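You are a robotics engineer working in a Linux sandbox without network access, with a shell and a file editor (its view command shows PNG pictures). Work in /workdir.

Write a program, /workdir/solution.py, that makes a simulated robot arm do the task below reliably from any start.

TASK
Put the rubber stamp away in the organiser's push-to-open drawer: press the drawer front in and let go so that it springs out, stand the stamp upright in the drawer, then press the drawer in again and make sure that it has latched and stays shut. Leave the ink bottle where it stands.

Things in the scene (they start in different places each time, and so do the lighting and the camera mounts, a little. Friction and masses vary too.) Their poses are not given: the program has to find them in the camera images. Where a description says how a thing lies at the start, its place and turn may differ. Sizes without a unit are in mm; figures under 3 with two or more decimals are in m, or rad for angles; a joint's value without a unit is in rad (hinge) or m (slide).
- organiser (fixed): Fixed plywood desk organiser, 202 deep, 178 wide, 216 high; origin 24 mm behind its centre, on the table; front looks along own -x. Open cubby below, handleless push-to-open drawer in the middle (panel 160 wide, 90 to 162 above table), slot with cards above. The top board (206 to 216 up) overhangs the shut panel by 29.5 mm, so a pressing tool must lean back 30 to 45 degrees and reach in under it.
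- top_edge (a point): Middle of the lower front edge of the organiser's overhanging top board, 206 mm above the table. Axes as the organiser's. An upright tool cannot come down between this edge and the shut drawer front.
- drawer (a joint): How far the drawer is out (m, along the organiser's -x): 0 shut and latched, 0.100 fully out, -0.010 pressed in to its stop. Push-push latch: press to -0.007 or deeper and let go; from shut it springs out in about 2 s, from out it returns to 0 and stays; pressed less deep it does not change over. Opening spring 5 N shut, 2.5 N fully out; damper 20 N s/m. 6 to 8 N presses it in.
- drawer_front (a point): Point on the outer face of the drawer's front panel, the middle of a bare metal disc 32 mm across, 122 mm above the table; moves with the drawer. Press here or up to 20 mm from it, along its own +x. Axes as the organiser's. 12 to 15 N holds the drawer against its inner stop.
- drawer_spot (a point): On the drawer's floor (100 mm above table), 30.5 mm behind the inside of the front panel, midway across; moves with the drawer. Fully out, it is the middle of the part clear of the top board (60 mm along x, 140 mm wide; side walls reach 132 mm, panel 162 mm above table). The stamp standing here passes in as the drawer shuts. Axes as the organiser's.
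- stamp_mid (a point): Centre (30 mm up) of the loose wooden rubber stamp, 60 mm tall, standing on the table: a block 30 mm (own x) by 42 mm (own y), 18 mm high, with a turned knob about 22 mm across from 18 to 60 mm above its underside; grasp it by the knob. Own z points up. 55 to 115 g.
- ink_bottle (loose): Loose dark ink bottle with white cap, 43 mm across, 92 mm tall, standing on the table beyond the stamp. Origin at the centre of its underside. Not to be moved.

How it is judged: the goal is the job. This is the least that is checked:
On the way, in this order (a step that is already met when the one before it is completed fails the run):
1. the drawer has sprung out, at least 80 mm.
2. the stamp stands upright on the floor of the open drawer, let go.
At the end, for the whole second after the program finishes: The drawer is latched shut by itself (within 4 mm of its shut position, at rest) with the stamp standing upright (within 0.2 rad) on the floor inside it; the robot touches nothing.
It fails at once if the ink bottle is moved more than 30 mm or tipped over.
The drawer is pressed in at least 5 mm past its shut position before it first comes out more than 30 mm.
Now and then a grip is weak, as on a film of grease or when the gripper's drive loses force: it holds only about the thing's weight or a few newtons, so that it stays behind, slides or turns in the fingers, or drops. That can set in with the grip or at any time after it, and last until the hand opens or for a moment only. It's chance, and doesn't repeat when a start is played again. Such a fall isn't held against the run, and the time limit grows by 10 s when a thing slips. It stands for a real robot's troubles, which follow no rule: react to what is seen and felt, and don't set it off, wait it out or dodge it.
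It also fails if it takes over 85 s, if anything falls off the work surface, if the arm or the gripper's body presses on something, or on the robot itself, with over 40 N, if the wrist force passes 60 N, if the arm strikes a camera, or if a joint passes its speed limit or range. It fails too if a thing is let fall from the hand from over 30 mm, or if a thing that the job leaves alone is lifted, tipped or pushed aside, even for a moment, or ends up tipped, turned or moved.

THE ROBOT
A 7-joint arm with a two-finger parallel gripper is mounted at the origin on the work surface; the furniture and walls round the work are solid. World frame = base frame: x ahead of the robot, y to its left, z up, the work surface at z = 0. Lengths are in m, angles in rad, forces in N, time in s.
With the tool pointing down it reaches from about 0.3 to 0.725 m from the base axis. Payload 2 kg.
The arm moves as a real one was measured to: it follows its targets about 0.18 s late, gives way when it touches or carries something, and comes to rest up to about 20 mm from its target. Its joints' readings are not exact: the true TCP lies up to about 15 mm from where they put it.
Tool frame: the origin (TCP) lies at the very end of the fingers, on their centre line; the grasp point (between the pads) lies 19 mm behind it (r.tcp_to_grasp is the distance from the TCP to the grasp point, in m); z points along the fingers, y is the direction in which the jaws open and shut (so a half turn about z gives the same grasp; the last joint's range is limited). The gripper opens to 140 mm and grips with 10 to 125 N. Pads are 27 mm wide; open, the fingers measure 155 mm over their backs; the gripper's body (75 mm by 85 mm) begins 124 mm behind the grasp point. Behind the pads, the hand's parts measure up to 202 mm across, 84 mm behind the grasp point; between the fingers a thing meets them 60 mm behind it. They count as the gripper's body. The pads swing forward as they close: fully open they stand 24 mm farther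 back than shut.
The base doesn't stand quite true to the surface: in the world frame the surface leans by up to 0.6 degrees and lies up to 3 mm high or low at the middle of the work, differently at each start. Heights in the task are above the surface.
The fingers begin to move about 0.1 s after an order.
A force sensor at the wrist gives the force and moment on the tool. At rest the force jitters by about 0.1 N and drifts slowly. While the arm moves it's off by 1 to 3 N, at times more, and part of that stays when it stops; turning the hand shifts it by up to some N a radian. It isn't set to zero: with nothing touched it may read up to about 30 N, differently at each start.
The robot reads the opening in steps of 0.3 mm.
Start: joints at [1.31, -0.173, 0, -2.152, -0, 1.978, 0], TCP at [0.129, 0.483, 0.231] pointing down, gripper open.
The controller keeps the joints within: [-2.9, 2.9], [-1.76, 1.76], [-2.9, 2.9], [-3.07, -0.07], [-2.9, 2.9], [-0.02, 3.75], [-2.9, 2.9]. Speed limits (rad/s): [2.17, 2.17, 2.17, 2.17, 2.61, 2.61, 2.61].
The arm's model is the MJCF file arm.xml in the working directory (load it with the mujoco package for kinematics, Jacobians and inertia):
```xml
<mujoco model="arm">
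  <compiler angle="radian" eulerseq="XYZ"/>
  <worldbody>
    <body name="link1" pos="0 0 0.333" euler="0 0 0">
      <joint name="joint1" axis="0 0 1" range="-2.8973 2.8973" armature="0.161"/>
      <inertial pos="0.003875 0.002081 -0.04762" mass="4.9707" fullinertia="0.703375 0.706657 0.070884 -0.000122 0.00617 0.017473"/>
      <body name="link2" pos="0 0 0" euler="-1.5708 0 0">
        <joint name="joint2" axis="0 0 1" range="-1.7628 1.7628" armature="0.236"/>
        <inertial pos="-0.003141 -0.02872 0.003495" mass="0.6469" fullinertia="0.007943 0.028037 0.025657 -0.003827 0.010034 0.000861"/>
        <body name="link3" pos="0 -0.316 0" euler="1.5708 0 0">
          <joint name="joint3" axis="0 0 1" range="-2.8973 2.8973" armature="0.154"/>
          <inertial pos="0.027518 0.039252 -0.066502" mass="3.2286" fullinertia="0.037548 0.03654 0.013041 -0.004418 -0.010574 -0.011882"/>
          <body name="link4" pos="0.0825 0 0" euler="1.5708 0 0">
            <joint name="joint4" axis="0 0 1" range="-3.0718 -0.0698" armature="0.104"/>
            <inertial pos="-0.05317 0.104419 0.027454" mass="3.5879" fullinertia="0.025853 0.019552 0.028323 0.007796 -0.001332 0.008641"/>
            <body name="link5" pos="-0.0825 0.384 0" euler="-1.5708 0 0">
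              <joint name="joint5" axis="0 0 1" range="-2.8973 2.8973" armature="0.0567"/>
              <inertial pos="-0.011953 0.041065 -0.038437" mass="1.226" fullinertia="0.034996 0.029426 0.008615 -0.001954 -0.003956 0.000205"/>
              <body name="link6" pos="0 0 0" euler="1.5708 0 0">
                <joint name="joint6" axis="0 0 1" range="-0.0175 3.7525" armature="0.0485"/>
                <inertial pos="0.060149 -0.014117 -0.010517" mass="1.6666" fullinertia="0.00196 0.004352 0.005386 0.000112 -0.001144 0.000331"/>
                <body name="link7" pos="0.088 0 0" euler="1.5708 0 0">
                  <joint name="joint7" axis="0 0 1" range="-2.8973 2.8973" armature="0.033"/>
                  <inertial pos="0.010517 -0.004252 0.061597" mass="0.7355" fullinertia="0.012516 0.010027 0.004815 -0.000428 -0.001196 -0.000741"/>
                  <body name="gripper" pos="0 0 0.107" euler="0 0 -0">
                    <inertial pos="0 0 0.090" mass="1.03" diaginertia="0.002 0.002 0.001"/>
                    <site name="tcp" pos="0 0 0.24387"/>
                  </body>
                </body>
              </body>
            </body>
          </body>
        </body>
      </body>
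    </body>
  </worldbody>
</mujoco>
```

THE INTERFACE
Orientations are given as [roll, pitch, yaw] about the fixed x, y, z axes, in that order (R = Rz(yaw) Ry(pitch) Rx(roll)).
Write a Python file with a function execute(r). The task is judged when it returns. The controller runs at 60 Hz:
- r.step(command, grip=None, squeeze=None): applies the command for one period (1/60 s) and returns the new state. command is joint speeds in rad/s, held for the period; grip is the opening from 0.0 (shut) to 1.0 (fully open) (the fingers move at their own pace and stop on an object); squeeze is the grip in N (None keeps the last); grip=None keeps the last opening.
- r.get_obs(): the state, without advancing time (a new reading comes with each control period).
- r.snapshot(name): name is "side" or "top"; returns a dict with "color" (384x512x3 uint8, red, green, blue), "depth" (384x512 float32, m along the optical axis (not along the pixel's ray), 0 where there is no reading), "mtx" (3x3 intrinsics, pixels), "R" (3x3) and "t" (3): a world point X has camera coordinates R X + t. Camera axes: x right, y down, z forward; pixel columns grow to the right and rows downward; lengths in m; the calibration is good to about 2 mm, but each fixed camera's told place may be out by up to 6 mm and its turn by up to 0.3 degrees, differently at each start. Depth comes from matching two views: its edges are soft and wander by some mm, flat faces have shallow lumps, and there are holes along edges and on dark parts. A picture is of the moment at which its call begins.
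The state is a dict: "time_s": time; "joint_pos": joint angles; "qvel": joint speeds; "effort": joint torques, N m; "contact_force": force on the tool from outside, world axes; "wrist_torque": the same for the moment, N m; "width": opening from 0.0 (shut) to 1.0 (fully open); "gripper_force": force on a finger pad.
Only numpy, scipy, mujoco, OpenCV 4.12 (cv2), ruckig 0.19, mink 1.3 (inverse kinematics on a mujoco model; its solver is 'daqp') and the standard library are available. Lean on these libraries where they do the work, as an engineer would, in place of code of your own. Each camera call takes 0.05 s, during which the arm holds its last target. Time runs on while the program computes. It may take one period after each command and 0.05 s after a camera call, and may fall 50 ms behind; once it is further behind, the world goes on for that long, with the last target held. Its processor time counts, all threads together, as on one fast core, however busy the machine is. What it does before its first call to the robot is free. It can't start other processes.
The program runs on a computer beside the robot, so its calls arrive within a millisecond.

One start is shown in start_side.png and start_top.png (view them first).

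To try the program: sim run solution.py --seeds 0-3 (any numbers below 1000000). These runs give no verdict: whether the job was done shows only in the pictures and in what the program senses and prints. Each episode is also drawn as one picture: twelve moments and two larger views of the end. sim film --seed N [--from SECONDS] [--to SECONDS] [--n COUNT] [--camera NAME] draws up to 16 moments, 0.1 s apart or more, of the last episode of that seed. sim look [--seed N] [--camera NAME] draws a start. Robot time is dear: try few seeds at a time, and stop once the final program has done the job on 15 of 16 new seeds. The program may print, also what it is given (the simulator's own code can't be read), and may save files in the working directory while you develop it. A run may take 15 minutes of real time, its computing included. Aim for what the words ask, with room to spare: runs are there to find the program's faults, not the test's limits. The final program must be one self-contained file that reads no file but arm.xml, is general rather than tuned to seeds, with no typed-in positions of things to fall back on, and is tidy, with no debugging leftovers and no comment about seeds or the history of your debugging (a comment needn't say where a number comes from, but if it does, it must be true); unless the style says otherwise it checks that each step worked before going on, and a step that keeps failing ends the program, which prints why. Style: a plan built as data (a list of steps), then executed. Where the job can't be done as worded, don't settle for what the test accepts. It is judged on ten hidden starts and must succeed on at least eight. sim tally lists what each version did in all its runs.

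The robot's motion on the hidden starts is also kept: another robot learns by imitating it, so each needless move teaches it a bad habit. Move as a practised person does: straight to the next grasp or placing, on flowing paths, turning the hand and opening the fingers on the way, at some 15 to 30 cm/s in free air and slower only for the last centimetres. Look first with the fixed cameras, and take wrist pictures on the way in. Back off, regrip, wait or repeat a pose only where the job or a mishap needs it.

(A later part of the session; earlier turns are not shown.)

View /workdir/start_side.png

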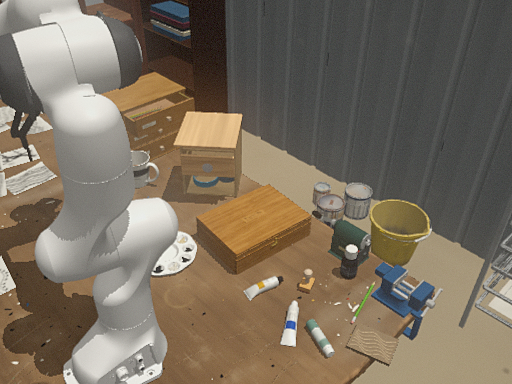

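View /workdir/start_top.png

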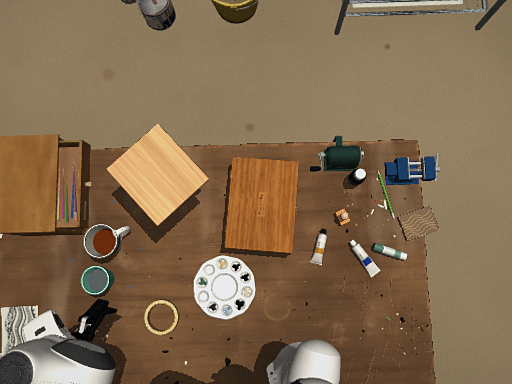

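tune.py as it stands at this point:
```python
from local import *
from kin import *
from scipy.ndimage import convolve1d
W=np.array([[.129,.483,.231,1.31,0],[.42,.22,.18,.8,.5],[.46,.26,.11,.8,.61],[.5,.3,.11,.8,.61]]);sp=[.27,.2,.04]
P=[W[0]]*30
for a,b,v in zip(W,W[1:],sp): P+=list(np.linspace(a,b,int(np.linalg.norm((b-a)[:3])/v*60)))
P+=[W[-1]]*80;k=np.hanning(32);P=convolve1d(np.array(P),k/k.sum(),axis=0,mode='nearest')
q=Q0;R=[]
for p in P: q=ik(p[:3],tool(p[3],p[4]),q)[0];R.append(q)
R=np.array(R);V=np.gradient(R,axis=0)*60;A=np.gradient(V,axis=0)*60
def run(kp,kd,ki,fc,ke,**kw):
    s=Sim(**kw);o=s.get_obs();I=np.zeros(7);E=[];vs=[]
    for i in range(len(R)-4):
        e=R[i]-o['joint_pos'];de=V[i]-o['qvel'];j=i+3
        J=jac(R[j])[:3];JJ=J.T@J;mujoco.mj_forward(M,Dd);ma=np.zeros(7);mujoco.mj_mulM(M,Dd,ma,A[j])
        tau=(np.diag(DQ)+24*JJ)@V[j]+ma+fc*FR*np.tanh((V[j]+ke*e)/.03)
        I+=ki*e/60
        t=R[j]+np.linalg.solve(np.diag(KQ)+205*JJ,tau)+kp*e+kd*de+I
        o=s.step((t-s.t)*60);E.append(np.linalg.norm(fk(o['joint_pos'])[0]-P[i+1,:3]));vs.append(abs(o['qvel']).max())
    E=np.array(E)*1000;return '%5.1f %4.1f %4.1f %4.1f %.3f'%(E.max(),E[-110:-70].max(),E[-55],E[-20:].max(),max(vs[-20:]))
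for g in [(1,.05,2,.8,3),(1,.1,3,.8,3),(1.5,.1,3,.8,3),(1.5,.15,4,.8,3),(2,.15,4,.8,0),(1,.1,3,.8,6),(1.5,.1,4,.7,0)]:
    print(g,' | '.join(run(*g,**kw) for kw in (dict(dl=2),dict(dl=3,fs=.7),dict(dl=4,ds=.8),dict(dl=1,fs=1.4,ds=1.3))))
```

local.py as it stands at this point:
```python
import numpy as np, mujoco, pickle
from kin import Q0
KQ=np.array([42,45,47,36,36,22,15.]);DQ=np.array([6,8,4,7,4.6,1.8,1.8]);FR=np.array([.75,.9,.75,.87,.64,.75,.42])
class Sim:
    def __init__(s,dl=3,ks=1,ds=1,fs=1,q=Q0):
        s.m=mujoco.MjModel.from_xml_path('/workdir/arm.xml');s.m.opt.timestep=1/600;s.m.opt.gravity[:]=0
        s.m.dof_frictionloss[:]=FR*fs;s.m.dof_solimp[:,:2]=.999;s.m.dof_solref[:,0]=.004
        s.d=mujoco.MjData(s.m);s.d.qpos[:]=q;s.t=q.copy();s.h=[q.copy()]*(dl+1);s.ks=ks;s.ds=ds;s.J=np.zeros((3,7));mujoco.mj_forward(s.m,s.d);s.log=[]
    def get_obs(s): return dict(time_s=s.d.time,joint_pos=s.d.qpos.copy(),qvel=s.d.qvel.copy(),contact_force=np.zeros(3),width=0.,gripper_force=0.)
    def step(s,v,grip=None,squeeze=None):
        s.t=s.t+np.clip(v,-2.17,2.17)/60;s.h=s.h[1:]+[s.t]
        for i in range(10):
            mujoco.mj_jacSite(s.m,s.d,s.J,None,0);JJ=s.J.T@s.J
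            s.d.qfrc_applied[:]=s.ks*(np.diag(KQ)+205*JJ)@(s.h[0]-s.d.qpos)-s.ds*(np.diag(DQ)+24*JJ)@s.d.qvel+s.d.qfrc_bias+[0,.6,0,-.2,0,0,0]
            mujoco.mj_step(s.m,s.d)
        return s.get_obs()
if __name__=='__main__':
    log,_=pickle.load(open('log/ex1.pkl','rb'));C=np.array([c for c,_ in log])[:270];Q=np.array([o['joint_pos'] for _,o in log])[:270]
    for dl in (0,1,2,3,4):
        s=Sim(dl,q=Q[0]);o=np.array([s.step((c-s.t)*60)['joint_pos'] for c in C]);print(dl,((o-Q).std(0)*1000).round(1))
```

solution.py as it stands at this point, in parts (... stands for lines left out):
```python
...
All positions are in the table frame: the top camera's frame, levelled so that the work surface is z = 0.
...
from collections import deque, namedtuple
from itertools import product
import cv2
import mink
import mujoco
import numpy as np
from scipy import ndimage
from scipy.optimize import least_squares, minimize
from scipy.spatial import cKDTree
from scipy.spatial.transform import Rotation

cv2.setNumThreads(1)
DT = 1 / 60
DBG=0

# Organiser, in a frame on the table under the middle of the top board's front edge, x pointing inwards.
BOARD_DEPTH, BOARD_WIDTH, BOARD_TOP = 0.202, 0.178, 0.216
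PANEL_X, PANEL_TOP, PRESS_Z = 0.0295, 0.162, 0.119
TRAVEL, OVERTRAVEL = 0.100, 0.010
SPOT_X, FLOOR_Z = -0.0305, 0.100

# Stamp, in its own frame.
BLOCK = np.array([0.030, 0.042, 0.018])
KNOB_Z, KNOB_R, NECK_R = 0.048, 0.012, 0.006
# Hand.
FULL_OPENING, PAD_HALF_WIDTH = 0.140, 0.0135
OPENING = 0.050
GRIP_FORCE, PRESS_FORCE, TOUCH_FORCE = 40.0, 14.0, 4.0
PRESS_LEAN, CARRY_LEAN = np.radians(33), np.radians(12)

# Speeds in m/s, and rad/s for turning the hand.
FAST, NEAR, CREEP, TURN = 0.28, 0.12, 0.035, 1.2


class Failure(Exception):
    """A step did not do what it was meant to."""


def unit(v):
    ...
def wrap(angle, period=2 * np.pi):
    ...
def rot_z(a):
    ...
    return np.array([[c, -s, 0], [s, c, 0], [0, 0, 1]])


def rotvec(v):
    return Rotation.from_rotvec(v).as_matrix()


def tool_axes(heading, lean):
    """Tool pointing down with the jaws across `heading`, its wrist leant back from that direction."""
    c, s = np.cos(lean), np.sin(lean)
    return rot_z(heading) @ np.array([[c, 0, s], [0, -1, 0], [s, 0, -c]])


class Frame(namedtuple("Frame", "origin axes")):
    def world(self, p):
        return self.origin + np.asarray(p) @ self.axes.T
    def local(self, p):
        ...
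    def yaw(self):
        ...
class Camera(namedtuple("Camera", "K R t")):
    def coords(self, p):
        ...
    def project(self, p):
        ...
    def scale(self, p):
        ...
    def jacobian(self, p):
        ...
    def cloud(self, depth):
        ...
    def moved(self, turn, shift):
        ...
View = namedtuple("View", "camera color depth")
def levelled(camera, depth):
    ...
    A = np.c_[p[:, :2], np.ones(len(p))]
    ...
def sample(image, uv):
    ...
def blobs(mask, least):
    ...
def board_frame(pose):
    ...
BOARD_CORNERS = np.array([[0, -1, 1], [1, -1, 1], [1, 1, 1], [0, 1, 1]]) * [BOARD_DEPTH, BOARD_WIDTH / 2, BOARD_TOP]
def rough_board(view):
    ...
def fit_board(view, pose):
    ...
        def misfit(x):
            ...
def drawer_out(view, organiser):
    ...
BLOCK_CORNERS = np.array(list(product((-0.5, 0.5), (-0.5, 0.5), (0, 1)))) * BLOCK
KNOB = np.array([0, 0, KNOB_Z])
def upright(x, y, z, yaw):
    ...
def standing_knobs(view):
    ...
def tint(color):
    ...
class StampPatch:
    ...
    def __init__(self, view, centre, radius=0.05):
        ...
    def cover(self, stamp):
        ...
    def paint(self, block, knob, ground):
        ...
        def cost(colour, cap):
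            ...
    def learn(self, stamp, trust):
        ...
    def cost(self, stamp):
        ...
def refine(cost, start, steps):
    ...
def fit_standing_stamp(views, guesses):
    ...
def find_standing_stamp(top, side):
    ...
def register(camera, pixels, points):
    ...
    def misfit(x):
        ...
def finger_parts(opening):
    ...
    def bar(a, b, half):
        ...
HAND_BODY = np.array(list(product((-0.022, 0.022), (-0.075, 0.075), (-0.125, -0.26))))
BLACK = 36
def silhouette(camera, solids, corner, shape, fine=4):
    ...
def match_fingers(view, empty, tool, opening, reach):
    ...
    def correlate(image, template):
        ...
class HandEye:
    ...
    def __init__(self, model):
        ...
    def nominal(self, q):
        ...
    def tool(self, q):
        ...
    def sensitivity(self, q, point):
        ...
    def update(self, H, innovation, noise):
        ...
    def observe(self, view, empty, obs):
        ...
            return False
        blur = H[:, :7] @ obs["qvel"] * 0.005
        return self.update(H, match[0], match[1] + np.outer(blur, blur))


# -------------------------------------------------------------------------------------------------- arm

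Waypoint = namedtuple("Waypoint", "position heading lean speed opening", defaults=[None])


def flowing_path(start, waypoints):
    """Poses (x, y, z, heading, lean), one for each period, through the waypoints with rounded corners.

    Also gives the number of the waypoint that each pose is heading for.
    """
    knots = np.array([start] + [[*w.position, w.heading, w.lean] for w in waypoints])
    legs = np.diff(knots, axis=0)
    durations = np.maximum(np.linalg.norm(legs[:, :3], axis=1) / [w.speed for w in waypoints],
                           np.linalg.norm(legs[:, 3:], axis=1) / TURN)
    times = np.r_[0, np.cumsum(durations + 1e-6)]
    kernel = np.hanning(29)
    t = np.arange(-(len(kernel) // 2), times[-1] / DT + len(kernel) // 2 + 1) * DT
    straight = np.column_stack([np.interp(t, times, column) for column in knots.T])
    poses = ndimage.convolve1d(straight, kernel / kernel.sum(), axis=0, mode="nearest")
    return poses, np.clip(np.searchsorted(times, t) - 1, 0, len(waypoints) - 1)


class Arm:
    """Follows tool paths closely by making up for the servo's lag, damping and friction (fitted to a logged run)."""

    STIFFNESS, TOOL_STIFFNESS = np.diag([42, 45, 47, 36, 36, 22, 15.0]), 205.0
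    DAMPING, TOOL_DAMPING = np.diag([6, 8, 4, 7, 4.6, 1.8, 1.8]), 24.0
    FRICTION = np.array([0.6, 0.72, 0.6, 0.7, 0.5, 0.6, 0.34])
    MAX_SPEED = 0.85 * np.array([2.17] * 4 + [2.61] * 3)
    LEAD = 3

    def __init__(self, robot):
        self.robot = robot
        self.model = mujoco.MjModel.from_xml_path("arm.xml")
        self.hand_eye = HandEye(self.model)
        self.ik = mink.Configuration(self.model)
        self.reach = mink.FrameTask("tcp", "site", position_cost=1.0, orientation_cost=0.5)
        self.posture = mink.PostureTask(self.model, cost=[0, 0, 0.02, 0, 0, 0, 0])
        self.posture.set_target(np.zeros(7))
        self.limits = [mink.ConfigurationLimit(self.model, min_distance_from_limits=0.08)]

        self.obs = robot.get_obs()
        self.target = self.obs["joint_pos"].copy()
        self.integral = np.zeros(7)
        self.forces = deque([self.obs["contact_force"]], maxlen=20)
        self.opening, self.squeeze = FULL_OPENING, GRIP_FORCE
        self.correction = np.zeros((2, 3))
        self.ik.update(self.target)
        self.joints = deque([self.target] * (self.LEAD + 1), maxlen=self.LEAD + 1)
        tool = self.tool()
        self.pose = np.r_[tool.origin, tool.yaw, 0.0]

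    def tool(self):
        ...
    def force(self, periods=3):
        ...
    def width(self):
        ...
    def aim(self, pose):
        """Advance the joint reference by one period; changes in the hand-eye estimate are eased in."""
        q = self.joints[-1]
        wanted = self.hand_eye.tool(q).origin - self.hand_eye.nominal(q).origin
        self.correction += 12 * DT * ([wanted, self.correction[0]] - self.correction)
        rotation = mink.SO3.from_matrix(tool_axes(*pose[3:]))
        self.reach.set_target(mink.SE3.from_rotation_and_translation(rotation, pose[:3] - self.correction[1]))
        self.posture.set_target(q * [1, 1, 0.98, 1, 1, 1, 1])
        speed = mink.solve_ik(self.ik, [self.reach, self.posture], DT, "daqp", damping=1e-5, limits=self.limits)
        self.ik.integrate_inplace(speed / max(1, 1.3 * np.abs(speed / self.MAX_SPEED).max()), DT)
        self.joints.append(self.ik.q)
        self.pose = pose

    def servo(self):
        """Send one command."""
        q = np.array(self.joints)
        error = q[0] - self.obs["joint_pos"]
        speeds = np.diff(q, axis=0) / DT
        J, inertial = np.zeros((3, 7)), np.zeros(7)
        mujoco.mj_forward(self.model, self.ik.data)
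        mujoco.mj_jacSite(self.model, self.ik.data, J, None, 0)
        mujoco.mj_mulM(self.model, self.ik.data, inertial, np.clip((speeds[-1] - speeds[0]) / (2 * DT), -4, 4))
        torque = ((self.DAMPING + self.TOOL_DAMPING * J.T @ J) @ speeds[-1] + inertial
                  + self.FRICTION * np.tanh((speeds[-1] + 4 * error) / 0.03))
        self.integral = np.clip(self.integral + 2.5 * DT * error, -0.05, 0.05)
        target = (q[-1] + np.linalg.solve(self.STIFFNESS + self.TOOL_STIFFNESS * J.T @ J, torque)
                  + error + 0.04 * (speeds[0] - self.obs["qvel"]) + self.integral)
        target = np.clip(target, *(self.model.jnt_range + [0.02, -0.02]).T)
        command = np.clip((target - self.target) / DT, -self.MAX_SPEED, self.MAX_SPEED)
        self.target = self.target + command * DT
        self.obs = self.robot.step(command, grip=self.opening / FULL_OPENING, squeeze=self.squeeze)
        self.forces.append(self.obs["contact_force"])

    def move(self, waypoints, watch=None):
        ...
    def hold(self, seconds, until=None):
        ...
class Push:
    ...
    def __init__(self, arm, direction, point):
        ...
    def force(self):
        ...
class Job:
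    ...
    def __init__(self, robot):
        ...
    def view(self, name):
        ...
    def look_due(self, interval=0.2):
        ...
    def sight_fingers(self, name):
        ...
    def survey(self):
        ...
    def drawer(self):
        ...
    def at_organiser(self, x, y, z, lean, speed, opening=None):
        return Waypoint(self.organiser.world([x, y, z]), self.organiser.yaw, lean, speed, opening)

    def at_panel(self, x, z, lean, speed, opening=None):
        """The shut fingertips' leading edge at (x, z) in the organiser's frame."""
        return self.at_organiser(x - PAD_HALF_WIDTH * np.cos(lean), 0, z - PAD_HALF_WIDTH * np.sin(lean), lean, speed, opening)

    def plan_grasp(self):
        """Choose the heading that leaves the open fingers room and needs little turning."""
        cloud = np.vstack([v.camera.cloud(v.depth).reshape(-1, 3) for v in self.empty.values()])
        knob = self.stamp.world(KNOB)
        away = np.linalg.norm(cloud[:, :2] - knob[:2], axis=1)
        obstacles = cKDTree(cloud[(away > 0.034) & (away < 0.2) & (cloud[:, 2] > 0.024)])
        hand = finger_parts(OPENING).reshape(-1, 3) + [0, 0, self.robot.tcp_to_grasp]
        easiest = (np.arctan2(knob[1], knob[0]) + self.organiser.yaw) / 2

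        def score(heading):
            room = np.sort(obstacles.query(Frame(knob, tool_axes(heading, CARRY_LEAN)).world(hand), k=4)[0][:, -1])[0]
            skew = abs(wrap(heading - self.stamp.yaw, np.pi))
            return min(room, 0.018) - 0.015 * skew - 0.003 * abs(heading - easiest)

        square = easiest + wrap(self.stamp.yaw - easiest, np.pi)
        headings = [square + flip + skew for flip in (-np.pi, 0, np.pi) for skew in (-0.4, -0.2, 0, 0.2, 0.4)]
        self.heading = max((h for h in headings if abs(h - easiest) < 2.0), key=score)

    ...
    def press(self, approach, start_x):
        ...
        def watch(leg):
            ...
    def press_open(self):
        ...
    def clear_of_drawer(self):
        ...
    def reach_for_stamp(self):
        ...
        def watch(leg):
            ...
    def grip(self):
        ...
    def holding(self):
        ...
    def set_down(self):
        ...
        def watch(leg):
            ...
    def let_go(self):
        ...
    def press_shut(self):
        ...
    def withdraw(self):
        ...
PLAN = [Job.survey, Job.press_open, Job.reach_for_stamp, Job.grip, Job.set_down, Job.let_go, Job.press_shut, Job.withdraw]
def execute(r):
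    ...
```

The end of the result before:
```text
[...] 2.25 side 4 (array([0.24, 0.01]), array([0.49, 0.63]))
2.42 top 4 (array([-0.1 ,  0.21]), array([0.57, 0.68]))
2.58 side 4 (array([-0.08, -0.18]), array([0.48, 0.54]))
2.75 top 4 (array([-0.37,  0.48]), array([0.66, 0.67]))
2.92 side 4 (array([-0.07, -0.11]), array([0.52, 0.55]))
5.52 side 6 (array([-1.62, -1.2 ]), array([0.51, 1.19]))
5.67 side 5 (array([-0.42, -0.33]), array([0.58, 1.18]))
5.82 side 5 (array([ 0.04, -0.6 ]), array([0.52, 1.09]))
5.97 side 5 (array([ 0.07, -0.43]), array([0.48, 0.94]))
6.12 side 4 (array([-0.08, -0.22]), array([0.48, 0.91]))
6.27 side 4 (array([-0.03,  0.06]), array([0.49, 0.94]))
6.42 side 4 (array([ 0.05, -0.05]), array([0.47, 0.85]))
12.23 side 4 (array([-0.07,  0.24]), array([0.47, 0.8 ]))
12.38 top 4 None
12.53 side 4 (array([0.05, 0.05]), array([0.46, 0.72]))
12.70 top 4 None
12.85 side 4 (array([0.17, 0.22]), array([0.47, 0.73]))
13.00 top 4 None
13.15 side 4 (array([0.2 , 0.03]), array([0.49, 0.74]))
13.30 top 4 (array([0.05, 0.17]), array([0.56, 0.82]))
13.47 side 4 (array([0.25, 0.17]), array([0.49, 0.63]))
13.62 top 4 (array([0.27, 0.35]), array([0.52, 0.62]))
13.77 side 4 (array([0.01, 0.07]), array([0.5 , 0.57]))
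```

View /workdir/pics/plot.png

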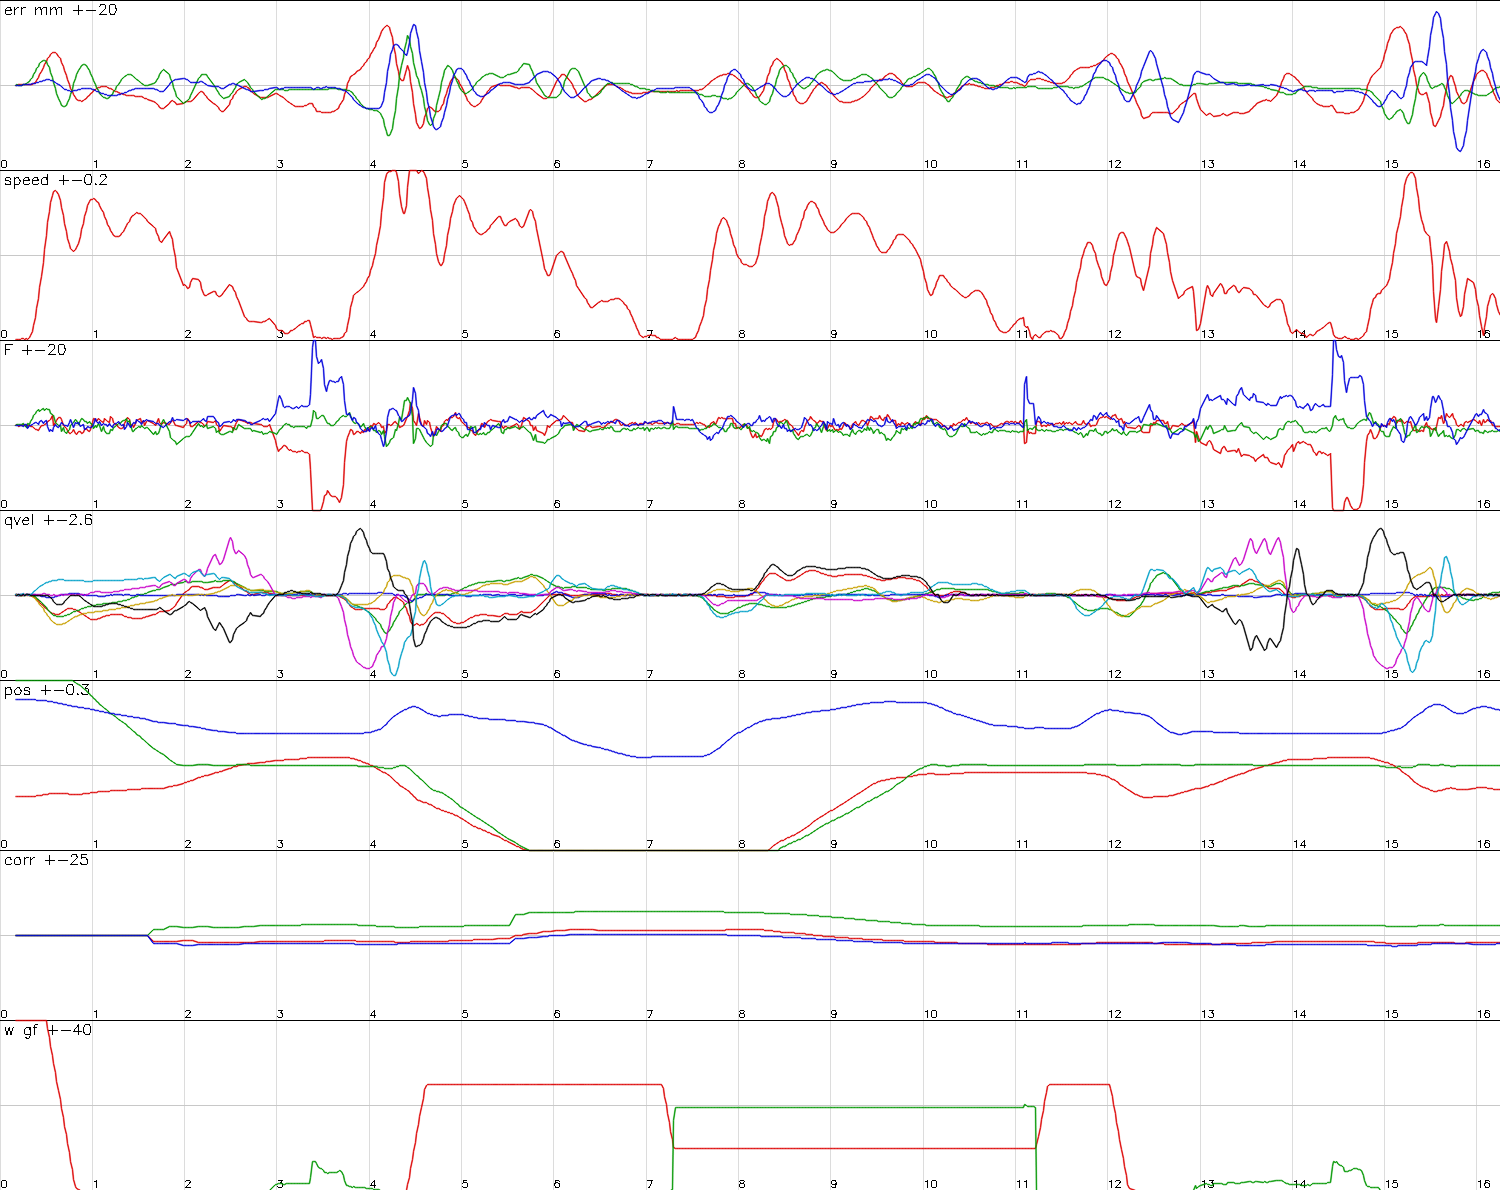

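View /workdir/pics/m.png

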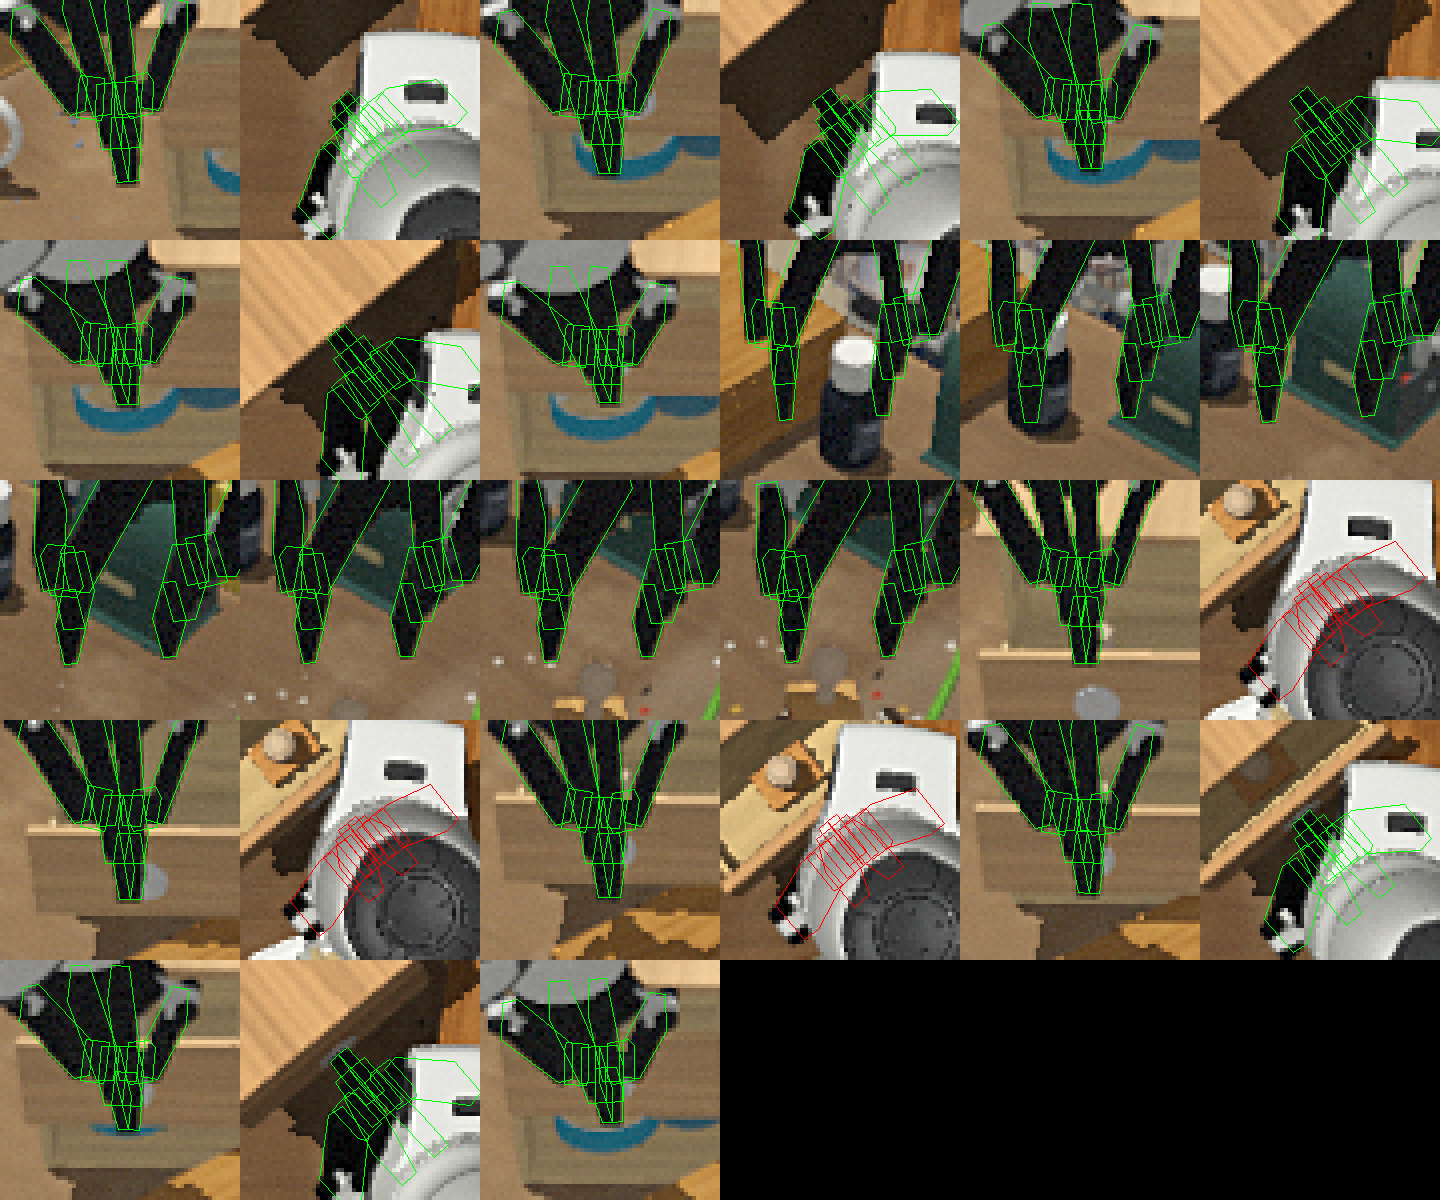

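```bash
cd /workdir; cat > id2.py <<'E'
import numpy as np,pickle,mujoco,sys
from scipy.optimize import least_squares
from multiprocessing import Pool
np.set_printoptions(precision=3,suppress=True,linewidth=170)
def series(T,C,Q,V):
    n=np.round((T-T[0])*60).astype(int);idx=np.searchsorted(n,np.arange(n[-1]+1),side='right')-1
    return C[idx],n,Q,V
segs=[]
log=pickle.load(open('log/035704.pkl','rb'))['log'];g=lambda k:np.array([o[k] for o in log])
T=g('time_s');Q=g('joint_pos');V=g('qvel');C=Q[0]+np.cumsum(g('cmd'),0)/60
for a,b in ((0,2.9),(4.6,7.2),(7.3,11),(11.3,12.8),(15,16.3)): k=(T>=a)&(T<b);segs.append(series(T[k],C[k],Q[k],V[k]))
log,_=pickle.load(open('log/ex1.pkl','rb'));T=np.array([o['time_s'] for _,o in log]);Q=np.array([o['joint_pos'] for _,o in log]);C=np.array([c for c,_ in log]);V=np.array([o['qvel'] for _,o in log])
for a,b in ((0,3.5),(19,24)): k=(T>=a)&(T<b);segs.append(series(T[k],C[k],Q[k],V[k]))
m=mujoco.MjModel.from_xml_path('arm.xml');m.opt.timestep=1/240;m.opt.gravity[:]=0;m.dof_solimp[:,:2]=.99;m.dof_solref[:,0]=.01;m.opt.integrator=0
def res(x):
    K,Dq,FR,(kx,dx,dl,tf),b=x[:7],x[7:14],x[14:21],x[21:25],x[25:27];m.dof_frictionloss[:]=FR;m.dof_damping[:]=Dq;J=np.zeros((3,7));out=[]
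    bias=np.array([0,b[0],0,b[1],0,0,0])
    for C,n,Q,V in segs:
        i0=8;d=mujoco.MjData(m);d.qpos[:]=Q[i0];d.qvel[:]=V[i0];mujoco.mj_forward(m,d)
        t=np.arange(1,len(C)*4-3)/4;Ct=np.column_stack([np.interp(t-dl,np.arange(len(C)),c) for c in C.T])
        from scipy.signal import lfilter
        al=np.exp(-1/240/tf);Ct=lfilter([1-al],[1,-al],Ct-Ct[0],axis=0)+Ct[0]
        o=[]
        for k in range(n[i0]*4,len(Ct)):
            mujoco.mj_jacSite(m,d,J,None,0);e=Ct[k]-d.qpos
            d.qfrc_applied[:]=K*e+J.T@(J@(kx*e-dx*d.qvel))+d.qfrc_bias+bias;mujoco.mj_step(m,d)
            if k%4==3:o.append(d.qpos.copy())
        out.append(np.array(o)[n[i0+1:]-n[i0]-1]-Q[i0+1:])
    r=np.vstack(out)*1000
    return np.r_[(r*[1,1,1,1,.6,.6,.3]).ravel(),(x[:7]/x0[:7]-1)*100]
x0=np.r_[42,45,47,36,36,22,15,6,8,4,7,4.6,1.8,1.8,.75,.9,.75,.87,.64,.75,.42,205,24,2,.02,.4,-.2]
if __name__=='__main__':
  with Pool(4) as p:
    def jac(x):
        h=np.maximum(abs(x0),.3)*.02;r=p.map(res,[x]+[x+h[i]*np.eye(len(x))[i] for i in range(len(x))]);return (np.array(r[1:])-r[0]).T/h
    print(res(x0)[:-7].reshape(-1,7).std(0))
    s=least_squares(res,x0,jac,x_scale=np.maximum(abs(x0),.3),max_nfev=25,bounds=(np.r_[np.zeros(24),.002,-3,-3],np.inf))
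    print(s.x[:7],s.x[7:14],s.x[14:21],s.x[21:],s.fun[:-7].reshape(-1,7).std(0),sep='\n')
E
OMP_NUM_THREADS=1 python id2.py
```

```text
[3.848 5.991 6.603 5.854 3.135 5.045 2.584]
[44.508 39.785 42.192 41.076 55.403 32.083 14.291]
[5.644 8.378 6.901 6.96  5.575 2.67  1.683]
[0.848 0.834 0.494 0.953 0.961 1.096 0.287]
[321.306  29.236   4.082   0.009   0.736  -0.47 ]
[2.522 3.688 3.268 3.589 2.555 3.333 1.684]
```

```bash
cd /workdir; python - <<'E'
s=open('local.py').read()
s=s.replace("KQ=np.array([42,45,47,36,36,22,15.]);DQ=np.array([6,8,4,7,4.6,1.8,1.8]);FR=np.array([.75,.9,.75,.87,.64,.75,.42])","KQ=np.array([44,40,42,41,50,30,14.]);DQ=np.array([5.6,8.4,6.9,7,5.2,2.6,1.7]);FR=np.array([.85,.85,.55,.95,.9,1.,.3])")
s=s.replace("205*JJ","320*JJ").replace("24*JJ","29*JJ").replace("dl=3","dl=5").replace("[0,.6,0,-.2,0,0,0]","[0,.7,0,-.45,0,0,0]")
s=s.replace("        return s.get_obs()","        s.log.append(s.get_obs());return s.get_obs()\n    def skip(s):\n        for i in range(3): s.step(np.zeros(7))")
open('local.py','w').write(s)
s=open('solution.py').read()
a=s.index("    STIFFNESS, TOOL_STIFFNESS");b=s.index("    MAX_SPEED")
s=s[:a]+'''    STIFFNESS, TOOL_STIFFNESS = np.diag([44, 40, 42, 41, 50, 30, 14.0]), 320.0
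    DAMPING, TOOL_DAMPING = np.diag([5.6, 8.4, 6.9, 7, 5.2, 2.6, 1.7]), 29.0
    FRICTION = np.array([0.7, 0.7, 0.5, 0.8, 0.65, 0.75, 0.3])
'''+s[b:]
s=s.replace("LEAD = 3","LEAD = 5\n    G=[1,.04,2.5,4];PC=[0, 0, 0.02, 0, 0, 0, 0];PD=[1, 1, 0.98, 1, 1, 1, 1];OC=.5")
s=s.replace("orientation_cost=0.5","orientation_cost=self.OC").replace("cost=[0, 0, 0.02, 0, 0, 0, 0]","cost=self.PC").replace("q * [1, 1, 0.98, 1, 1, 1, 1]","q * self.PD")
s=s.replace("4 * error) / 0.03","self.G[3] * error) / 0.03").replace("2.5 * DT * error","self.G[2] * DT * error").replace("+ error + 0.04 * (","+ self.G[0]*error + self.G[1] * (")
s=s.replace("(speeds[-1] - speeds[0]) / (2 * DT)","(speeds[-1] - speeds[-3]) / (2 * DT)")
open('solution.py','w').write(s)
E
cat > tune.py <<'E'
from local import *
import solution as S,sys
from multiprocessing import Pool
np.set_printoptions(precision=2,suppress=True,linewidth=170)
def run(org=(.467,.253,.695),hd=.8,st=(.43,-.2),**kw):
    s=Sim(**kw);s.tcp_to_grasp=.019;j=S.Job(s);j.organiser=S.board_frame(org);a=j.arm;L=S.PRESS_LEAN;C=S.CARRY_LEAN;W=S.Waypoint;rec=[]
    n=[0]
    def w(leg,cam=False):
        t=a.tool();r=a.hand_eye.nominal(a.joints[1]);i=a.hand_eye.nominal(a.joints[-1])
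        rec.append(np.r_[np.linalg.norm(t.origin-r.origin),np.linalg.norm(i.origin-a.pose[:3]),S.Rotation.from_matrix(i.axes.T@S.tool_axes(*a.pose[3:])).magnitude(),a.obs['qvel'],a.obs['joint_pos']])
        n[0]+=1
        if cam and n[0]%12==0: s.skip()
    ends=[]
    def mv(p,cam=False): a.move(p,lambda l:w(l,cam and l>0));a.hold(.1);ends.append(np.linalg.norm(a.tool().origin-a.pose[:3]))
    mv([j.at_panel(-.06,.15,.62*L,.28),j.at_panel(.0075,.119,.93*L,.12),j.at_panel(.025,.119,L,.05),j.at_panel(.04,.119,L,.03)],1)
    g=np.r_[st,.03]
    mv([j.at_panel(-.03,.135,.7*L,.2),j.at_panel(-.07,.2,C*1.4,.25),W(g+[0,0,.115],hd,C,.28),W(g+[0,0,.045],hd,C,.16),W(g,hd,C,.08)],1)
    mv([W(g+[0,0,.125],hd,C,.22),j.at_organiser(-.06,-.12,.22,C,.28),j.at_organiser(-.03,0,.22,C,.22),j.at_organiser(-.03,0,.145,C,.12),j.at_organiser(-.03,0,.13,C,.03)])
    mv([j.at_organiser(-.04,0,.192,C,.18),j.at_panel(-.095,.192,C,.2),j.at_panel(-.09,.119,C,.2),j.at_panel(-.065,.119,1.2*C,.08),j.at_panel(.0175,.119,L,.12),j.at_panel(.04,.119,L,.03)])
    mv([j.at_panel(-.03,.135,.7*L,.2),j.at_panel(-.07,.2,C*1.4,.25)])
    return np.array(rec),np.array(ends)
def ik(c):
    S.Arm.PC,S.Arm.PD,S.Arm.OC=c;o=str(c)
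    for org,hd in (((.467,.253,.695),.8),((.407,.269,.79),-1.3),((.47,.25,.95),1.8),((.41,.31,.68),-.4),((.48,.31,.95),.3)):
        r,e=run(org,hd);o+='\n  ik %.1f mm %.1f deg'%(r[:,1].max()*1e3,np.degrees(r[:,2].max()))+str(abs(r[:,3:10]).max(0))+str(r[:,10:].min(0))+str(r[:,10:].max(0))
    return o
if __name__=='__main__':
  with Pool(4) as p:
    for o in p.map(ik,[([.01]*7,[1,1,.99,1,.99,1,1],.5),([.02,.02,.02,.02,.04,.02,.02],[1,1,.99,1,.97,1,1],.3),([.02,.02,.02,.02,.06,.02,.02],[1,1,.99,1,.99,1,1],.15),([.03,.03,.03,.03,.1,.03,.03],[1,1,.99,1,.97,1,1],.3)]): print(o)
E
OMP_NUM_THREADS=1 python tune.py
```

```text
([0.01, 0.01, 0.01, 0.01, 0.01, 0.01, 0.01], [1, 1, 0.99, 1, 0.99, 1, 1], 0.5)
  ik 10.9 mm 1.5 deg[1.88 1.1  1.57 0.82 1.36 1.96 1.13][ 0.01 -0.67 -0.91 -2.84 -0.19  1.98 -1.67][ 1.31  0.03  0.17 -2.15  0.68  3.2   0.  ]
  ik 0.1 mm 0.0 deg[1.57 0.8  1.41 0.94 0.68 1.48 0.98][-0.41 -0.81 -0.59 -2.96 -0.38  1.98 -0.58][ 1.31 -0.02  0.06 -2.15  0.34  3.2   1.26]
  ik 7.2 mm 0.9 deg[1.78 0.99 1.47 0.8  1.9  1.77 1.61][ 0.11 -0.56 -1.2  -2.77 -0.13  1.98 -2.63][ 1.53  0.23  0.08 -2.15  1.04  3.05  0.  ]
  ik 0.1 mm 0.0 deg[0.64 0.83 0.51 0.92 0.28 1.38 0.49][-0.24 -0.79 -0.36 -2.9  -0.23  1.98 -0.38][ 1.31 -0.07  0.21 -2.15  0.16  3.23  0.1 ]
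  ik 16.3 mm 2.1 deg[1.19 1.02 0.88 0.72 2.02 1.82 1.66][-0.12 -0.58 -0.88 -2.71 -0.15  1.98 -1.38][ 1.48 -0.02  0.15 -2.15  1.08  3.01  0.  ]
([0.02, 0.02, 0.02, 0.02, 0.04, 0.02, 0.02], [1, 1, 0.99, 1, 0.97, 1, 1], 0.3)
  ik 4.9 mm 0.7 deg[1.79 0.96 1.66 0.82 0.8  1.59 0.94][-0.01 -0.64 -0.89 -2.84 -0.07  1.98 -1.67][ 1.32  0.03  0.03 -2.15  0.41  3.2   0.  ]
  ik 0.1 mm 0.0 deg[1.33 0.78 1.24 0.94 0.73 1.47 1.01][-0.86 -0.81 -0.59 -2.97 -0.36  1.98 -0.55][ 1.31 -0.03  0.49 -2.15  0.08  3.2   1.25]
  ik 5.4 mm 0.7 deg[1.75 0.77 1.58 0.8  0.63 1.54 1.68][-0.2  -0.56 -1.24 -2.77 -0.09  1.98 -2.57][ 1.6   0.19  0.06 -2.15  0.34  3.07  0.  ]
  ik 0.1 mm 0.0 deg[0.74 0.82 0.39 0.92 0.13 1.39 0.53][-0.38 -0.78 -0.15 -2.9  -0.07  1.98 -0.36][ 1.31 -0.06  0.11 -2.15  0.08  3.24  0.04]
  ik 23.0 mm 2.5 deg[1.75 0.87 1.67 0.72 0.95 1.99 0.73][-0.04 -0.58 -1.49 -2.71 -0.16  1.98 -1.05][ 1.98 -0.05  0.   -2.15  0.47  3.1   0.  ]
([0.02, 0.02, 0.02, 0.02, 0.06, 0.02, 0.02], [1, 1, 0.99, 1, 0.99, 1, 1], 0.15)
  ik 6.2 mm 1.1 deg[1.8  0.99 1.66 0.82 1.31 1.59 0.94][ 0.04 -0.64 -1.32 -2.84 -0.06  1.98 -1.7 ][ 1.32  0.06  0.03 -2.15  0.46  3.2   0.  ]
  ik 0.2 mm 0.2 deg[1.41 0.77 1.32 0.94 0.74 1.48 0.96][-0.99 -0.8  -0.6  -2.96 -0.35  1.98 -0.52][ 1.31 -0.03  0.62 -2.15  0.05  3.2   1.24]
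  ik 11.3 mm 1.6 deg[1.76 0.76 1.62 0.8  0.9  1.88 1.6 ][-0.08 -0.56 -1.23 -2.77 -0.06  1.98 -2.58][ 1.6   0.19  0.05 -2.15  0.35  3.07  0.  ]
  ik 0.1 mm 0.1 deg[0.76 0.82 0.43 0.92 0.1  1.39 0.51][-0.37 -0.78 -0.15 -2.9  -0.06  1.98 -0.34][ 1.31 -0.07  0.1  -2.15  0.06  3.24  0.03]
  ik 35.8 mm 4.3 deg[1.75 0.71 1.68 0.72 0.79 1.92 0.61][-0.05 -0.57 -1.48 -2.71 -0.09  1.98 -1.  ][ 1.98 -0.07  0.   -2.15  0.33  3.11  0.  ]
([0.03, 0.03, 0.03, 0.03, 0.1, 0.03, 0.03], [1, 1, 0.99, 1, 0.97, 1, 1], 0.3)
  ik 13.5 mm 0.8 deg[1.79 0.99 1.79 0.82 0.46 1.56 0.96][ 0.14 -0.63 -1.71 -2.84 -0.05  1.98 -1.48][ 1.32 -0.12  0.   -2.15  0.16  3.2   0.  ]
  ik 9.1 mm 0.3 deg[1.84 0.78 1.76 0.94 0.48 1.48 0.9 ][-1.64 -0.8  -0.6  -2.97 -0.22  1.98 -0.52][ 1.31 -0.08  1.3  -2.15  0.05  3.2   1.15]
  ik 7.2 mm 0.9 deg[1.73 0.77 1.61 0.8  0.81 1.76 1.68][-0.44 -0.56 -1.25 -2.77 -0.05  1.98 -2.54][ 1.6   0.16  0.   -2.15  0.31  3.07  0.  ]
  ik 0.1 mm 0.0 deg[0.78 0.82 0.41 0.92 0.08 1.39 0.53][-0.4  -0.78 -0.15 -2.9  -0.03  1.98 -0.32][ 1.31 -0.06  0.04 -2.15  0.04  3.24  0.03]
  ik 26.1 mm 2.6 deg[1.82 0.73 1.73 0.72 0.46 1.82 0.49][-0.01 -0.56 -1.5  -2.71 -0.1   1.98 -0.96][ 1.98 -0.09  0.   -2.15  0.16  3.11  0.  ]
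```

```bash
cd /workdir; python - <<'E'
s=open('solution.py').read()
s=s.replace('''def tool_axes(heading, lean):
    """Tool pointing down with the jaws across `heading`, its wrist leant back from that direction."""
    c, s = np.cos(lean), np.sin(lean)
    return rot_z(heading) @ np.array([[c, 0, s], [0, -1, 0], [s, 0, -c]])''','''def tool_axes(heading, lean, roll=0.0):
    """Tool pointing down with the jaws across `heading`, its wrist leant back from it and rolled about it."""
    return rot_z(heading) @ rotvec([roll, 0, 0]) @ rotvec([0, -lean, 0]) @ np.diag([1, -1, -1])''')
s=s.replace('"position heading lean speed opening", defaults=[None])','"position heading lean speed opening roll", defaults=[None, 0.0])')
s=s.replace("(x, y, z, heading, lean)","(x, y, z, heading, lean, roll)").replace("w.heading, w.lean] for","w.heading, w.lean, w.roll] for").replace("tool.yaw, 0.0]","tool.yaw, 0.0, 0.0]")
a=s.index('        """The shut fingertips');b=s.index("    def plan_grasp")
s=s[:a]+'''        """The shut fingertips' leading edge at (x, z) in the organiser's frame.

        The hand is rolled so that it leans towards the robot's base, which keeps the wrist from spinning.
        """
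        tip, heading = self.organiser.world([x, 0, z]), self.organiser.yaw
        askew = np.clip(wrap(np.arctan2(tip[1], tip[0]) - heading), -0.5, 0.5)
        roll = np.arcsin(np.tan(lean) * np.tan(askew))
        return Waypoint(tip - PAD_HALF_WIDTH * tool_axes(heading, lean, roll)[:, 0], heading, lean, speed, opening, roll)

'''+s[b:]
s=s.replace("0.162, 0.119","0.162, 0.116")
open('solution.py','w').write(s)
s=open('tune.py').read()
s=s[:s.index("    for o in p.map(ik")]+"    for o in p.map(ik,[([.01]*7,[1,1,.97,1,.99,1,1],.5),([.01,.01,.02,.01,.02,.01,.01],[1,1,.97,1,.98,1,1],.3),([.01,.01,.03,.01,.02,.01,.01],[1,1,.97,1,.98,1,1],.15)]): print(o)\n"
open('tune.py','w').write(s)
E
OMP_NUM_THREADS=1 python tune.py; cat > t3.py <<'E'
import solution as S,numpy as np
from local import Sim
from itertools import product
j=S.Job(Sim())
for lean in (33,35):
 for org in ((.467,.253,.695),(.47,.25,.95),(.407,.269,.9)):
  j.organiser=S.board_frame(org);w=j.at_panel(.0395,.116,np.radians(lean),1);T=S.Frame(w.position,S.tool_axes(w.heading,w.lean,w.roll))
  parts=list(S.finger_parts(0))+[np.array(list(product((-.0195,.0195),(-.011,.011),(-.067,-.073)))),np.array(list(product((-.018,.018),(-.02,.02),(-.13,-.15)))),np.array(list(product((-.0375,.0375),(-.0425,.0425),(-.143,-.23))))]
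  o=[]
  for p in parts:
    pts=np.vstack([np.linspace(a,b,40) for a in p for b in p]);l=j.organiser.local(T.world(pts))
    o.append(np.hypot(np.minimum(l[:,0],0),np.maximum(abs(l[:,2]-.211)-.005,0)).min())
  print(lean,round(np.degrees(w.roll)),(np.array(o)*1e3).round())
E
python t3.py
```

```text
([0.01, 0.01, 0.01, 0.01, 0.01, 0.01, 0.01], [1, 1, 0.97, 1, 0.99, 1, 1], 0.5)
  ik 0.0 mm 0.0 deg[0.57 0.78 0.53 0.82 0.46 1.36 1.01][-0.44 -0.65 -0.56 -2.86 -0.23  1.98 -1.65][ 1.31  0.02  0.31 -2.15  0.39  3.26  0.01]
  ik 0.1 mm 0.0 deg[0.73 0.91 0.39 0.94 0.38 1.53 0.98][-0.41 -0.8  -0.2  -2.99 -0.38  1.98 -0.55][ 1.31 -0.02  0.08 -2.15  0.12  3.26  1.26]
  ik 0.1 mm 0.0 deg[0.72 0.84 0.88 0.81 0.32 1.8  1.88][-0.42 -0.62 -0.68 -2.9  -0.3   1.98 -2.51][ 1.31  0.16  0.26 -2.15  0.28  3.38  0.  ]
  ik 0.0 mm 0.0 deg[0.66 0.83 0.24 0.92 0.25 1.39 0.51][-0.39 -0.78 -0.24 -2.9  -0.18  1.98 -0.41][ 1.31 -0.06  0.23 -2.15  0.16  3.24  0.08]
  ik 0.2 mm 0.0 deg[1.16 0.73 1.1  0.74 0.51 1.32 0.47][-0.42 -0.6  -0.43 -2.76 -0.24  1.98 -1.1 ][ 1.31 -0.02  0.22 -2.15  0.35  3.31  0.  ]
([0.01, 0.01, 0.02, 0.01, 0.02, 0.01, 0.01], [1, 1, 0.97, 1, 0.98, 1, 1], 0.3)
  ik 0.0 mm 0.0 deg[0.63 0.78 0.31 0.82 0.28 1.36 1.1 ][-0.53 -0.64 -0.24 -2.86 -0.07  1.98 -1.65][ 1.31  0.02  0.08 -2.15  0.38  3.26  0.  ]
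  ik 0.1 mm 0.0 deg[0.67 0.91 0.21 0.94 0.38 1.52 0.99][-0.45 -0.8  -0.07 -2.99 -0.38  1.98 -0.56][ 1.31 -0.02  0.1  -2.15  0.09  3.26  1.26]
  ik 0.1 mm 0.0 deg[0.69 0.83 0.55 0.81 0.35 1.8  2.  ][-0.53 -0.6  -0.29 -2.9  -0.11  1.98 -2.48][ 1.31  0.16  0.07 -2.15  0.26  3.38  0.  ]
  ik 0.0 mm 0.0 deg[0.76 0.82 0.12 0.92 0.11 1.39 0.57][-0.43 -0.78 -0.06 -2.9  -0.05  1.98 -0.36][ 1.31 -0.06  0.07 -2.15  0.09  3.24  0.03]
  ik 0.2 mm 0.1 deg[0.68 0.72 0.61 0.74 0.41 1.32 0.45][-0.48 -0.58 -0.19 -2.76 -0.12  1.98 -1.11][ 1.31 -0.02  0.05 -2.15  0.36  3.31  0.  ]
([0.01, 0.01, 0.03, 0.01, 0.02, 0.01, 0.01], [1, 1, 0.97, 1, 0.98, 1, 1], 0.15)
  ik 0.0 mm 0.0 deg[0.73 0.78 0.2  0.82 0.27 1.36 1.21][-0.54 -0.64 -0.13 -2.86 -0.05  1.98 -1.65][ 1.31  0.02  0.04 -2.15  0.38  3.26  0.  ]
  ik 0.1 mm 0.0 deg[0.68 0.91 0.13 0.94 0.37 1.52 1.03][-0.4  -0.8  -0.04 -2.99 -0.38  1.98 -0.57][ 1.31 -0.02  0.06 -2.15  0.11  3.26  1.26]
  ik 0.5 mm 0.1 deg[0.78 0.83 0.32 0.81 0.51 1.8  2.  ][-0.54 -0.6  -0.16 -2.9  -0.1   1.98 -2.47][ 1.31  0.16  0.03 -2.15  0.25  3.38  0.  ]
  ik 0.0 mm 0.0 deg[0.78 0.82 0.08 0.92 0.13 1.39 0.6 ][-0.44 -0.78 -0.04 -2.9  -0.03  1.98 -0.36][ 1.31 -0.06  0.04 -2.15  0.09  3.24  0.02]
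  ik 0.1 mm 0.2 deg[0.7  0.72 0.22 0.74 0.51 1.32 0.48][-0.5  -0.58 -0.09 -2.76 -0.08  1.98 -1.11][ 1.31 -0.02  0.02 -2.15  0.37  3.31  0.  ]
33 -7 [61. 60. 32. 30. 27. 22. 16. 15. 18. 14. 25. 29. 32.]
33 -17 [62. 60. 34. 30. 32. 21. 19. 15. 23. 12. 25. 28. 23.]
33 -11 [61. 60. 32. 30. 30. 21. 17. 15. 20. 13. 25. 28. 29.]
35 -8 [61. 61. 33. 31. 29. 24. 20. 19. 22. 17. 26. 32. 33.]
35 -19 [63. 60. 36. 32. 34. 23. 22. 19. 27. 15. 27. 31. 25.]
35 -12 [62. 60. 34. 31. 32. 23. 21. 18. 24. 16. 26. 31. 30.]
```

```bash
cd /workdir; python - <<'E'
s=open('solution.py').read()
s=s.replace("PC=[0, 0, 0.02, 0, 0, 0, 0];PD=[1, 1, 0.98, 1, 1, 1, 1];OC=.5","PC=[.01,.01,.02,.01,.02,.01,.01];PD=[1,1,.97,1,.98,1,1];OC=.3")
s=s.replace("np.linalg.norm(legs[:, 3:], axis=1) / TURN","np.linalg.norm(legs[:, 3:] / TURN, axis=1)")
s=s.replace("FAST, NEAR, CREEP, TURN = 0.28, 0.12, 0.035, 1.2","FAST, NEAR, CREEP = 0.27, 0.12, 0.028\nTURN = np.array([1.2, 0.65, 0.65])")
s=s.replace("np.hanning(29)","np.hanning(33)")
open('solution.py','w').write(s)
s=open('tune.py').read()
s=s[:s.index("def ik(c)")]+'''def g(c):
    S.Arm.G=c;o=str(c)
    for kw in (dict(),dict(dl=4,fs=.7),dict(dl=6,ks=1.1,ds=.9),dict(fs=1.3,ks=.8)):
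        r,e=run(**kw);a=np.diff(r[:,3:10],axis=0)*60
        o+=' | max %.1f rms %.1f acc %.2f end %s'%(r[:,0].max()*1e3,np.sqrt((r[:,0]**2).mean())*1e3,a.std(),(e*1e3).round(1))
    return o
if __name__=='__main__':
  with Pool(4) as p:
    for o in p.map(g,[[1,.04,2.5,4],[.5,.04,2,3],[.5,0,2,3],[.5,.08,2,3],[.3,.04,1.5,2],[.3,.04,2.5,1],[.6,.06,2.5,1],[0,0,1.5,2]]): print(o)
'''
open('tune.py','w').write(s)
E
OMP_NUM_THREADS=1 python tune.py
```

```text
[1, 0.04, 2.5, 4] | max 5.2 rms 1.8 acc 1.19 end [0.6 0.9 0.3 0.2 1.6] | max 3.5 rms 1.4 acc 1.21 end [0.4 0.6 0.7 0.5 2.1] | max 9.8 rms 3.3 acc 1.35 end [0.8 1.5 1.6 0.5 2.8] | max 10.8 rms 5.0 acc 1.08 end [0.8 1.9 1.1 0.7 3.6]
[0.5, 0.04, 2, 3] | max 5.3 rms 1.9 acc 1.18 end [0.4 0.8 0.5 0.2 1.4] | max 4.0 rms 1.6 acc 1.14 end [0.3 0.5 0.8 0.4 2.1] | max 7.9 rms 2.5 acc 1.27 end [0.6 1.1 0.2 0.5 2.7] | max 13.1 rms 6.4 acc 1.04 end [1.3 2.  0.9 0.9 4.2]
[0.5, 0, 2, 3] | max 5.6 rms 2.1 acc 1.09 end [0.2 0.9 0.7 0.5 1.6] | max 4.4 rms 1.7 acc 1.07 end [0.2 0.3 0.6 0.5 2.1] | max 8.1 rms 3.0 acc 1.23 end [0.6 1.3 1.4 0.7 2.4] | max 14.5 rms 6.7 acc 1.00 end [1.1 1.7 0.7 1.  6.2]
[0.5, 0.08, 2, 3] | max 6.7 rms 1.9 acc 1.70 end [1.3 0.9 0.6 0.4 1.7] | max 4.0 rms 1.6 acc 1.36 end [0.4 0.7 1.  0.5 2. ] | max 8.3 rms 2.4 acc 1.78 end [0.7 1.1 0.2 0.6 2.4] | max 12.0 rms 6.2 acc 1.20 end [1.8 2.1 0.9 0.8 3. ]
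[0.3, 0.04, 1.5, 2] | max 5.6 rms 2.1 acc 1.17 end [0.8 0.7 0.7 0.6 1.7] | max 4.2 rms 1.8 acc 1.12 end [0.3 0.5 1.  0.4 1.4] | max 8.0 rms 2.4 acc 1.28 end [0.6 1.  0.3 0.7 2.6] | max 14.3 rms 7.5 acc 1.02 end [2.8 2.2 1.4 1.1 3. ]
[0.3, 0.04, 2.5, 1] | max 5.7 rms 2.0 acc 1.17 end [0.5 0.9 0.4 0.1 1.8] | max 4.5 rms 1.7 acc 1.12 end [0.3 0.5 1.1 0.5 2.4] | max 8.1 rms 2.5 acc 1.28 end [0.5 1.2 0.3 0.5 2.5] | max 13.7 rms 6.8 acc 1.02 end [1.3 2.9 0.7 1.1 6.3]
[0.6, 0.06, 2.5, 1] | max 5.3 rms 1.8 acc 1.33 end [0.8 0.9 0.4 0.3 1.6] | max 3.9 rms 1.5 acc 1.23 end [0.4 0.6 0.9 0.5 2.4] | max 8.0 rms 2.4 acc 1.33 end [0.5 0.6 0.1 0.5 2.5] | max 11.9 rms 5.8 acc 1.10 end [1.3 2.1 0.6 0.8 4.6]
[0, 0, 1.5, 2] | max 6.6 rms 2.7 acc 1.07 end [0.6 1.  0.7 0.4 2.6] | max 5.2 rms 2.2 acc 1.07 end [0.4 0.6 1.4 0.3 1. ] | max 8.9 rms 2.9 acc 1.20 end [0.7 1.  0.8 0.9 3.2] | max 17.2 rms 9.6 acc 0.96 end [1.9 4.7 1.3 1.  5.4]
```

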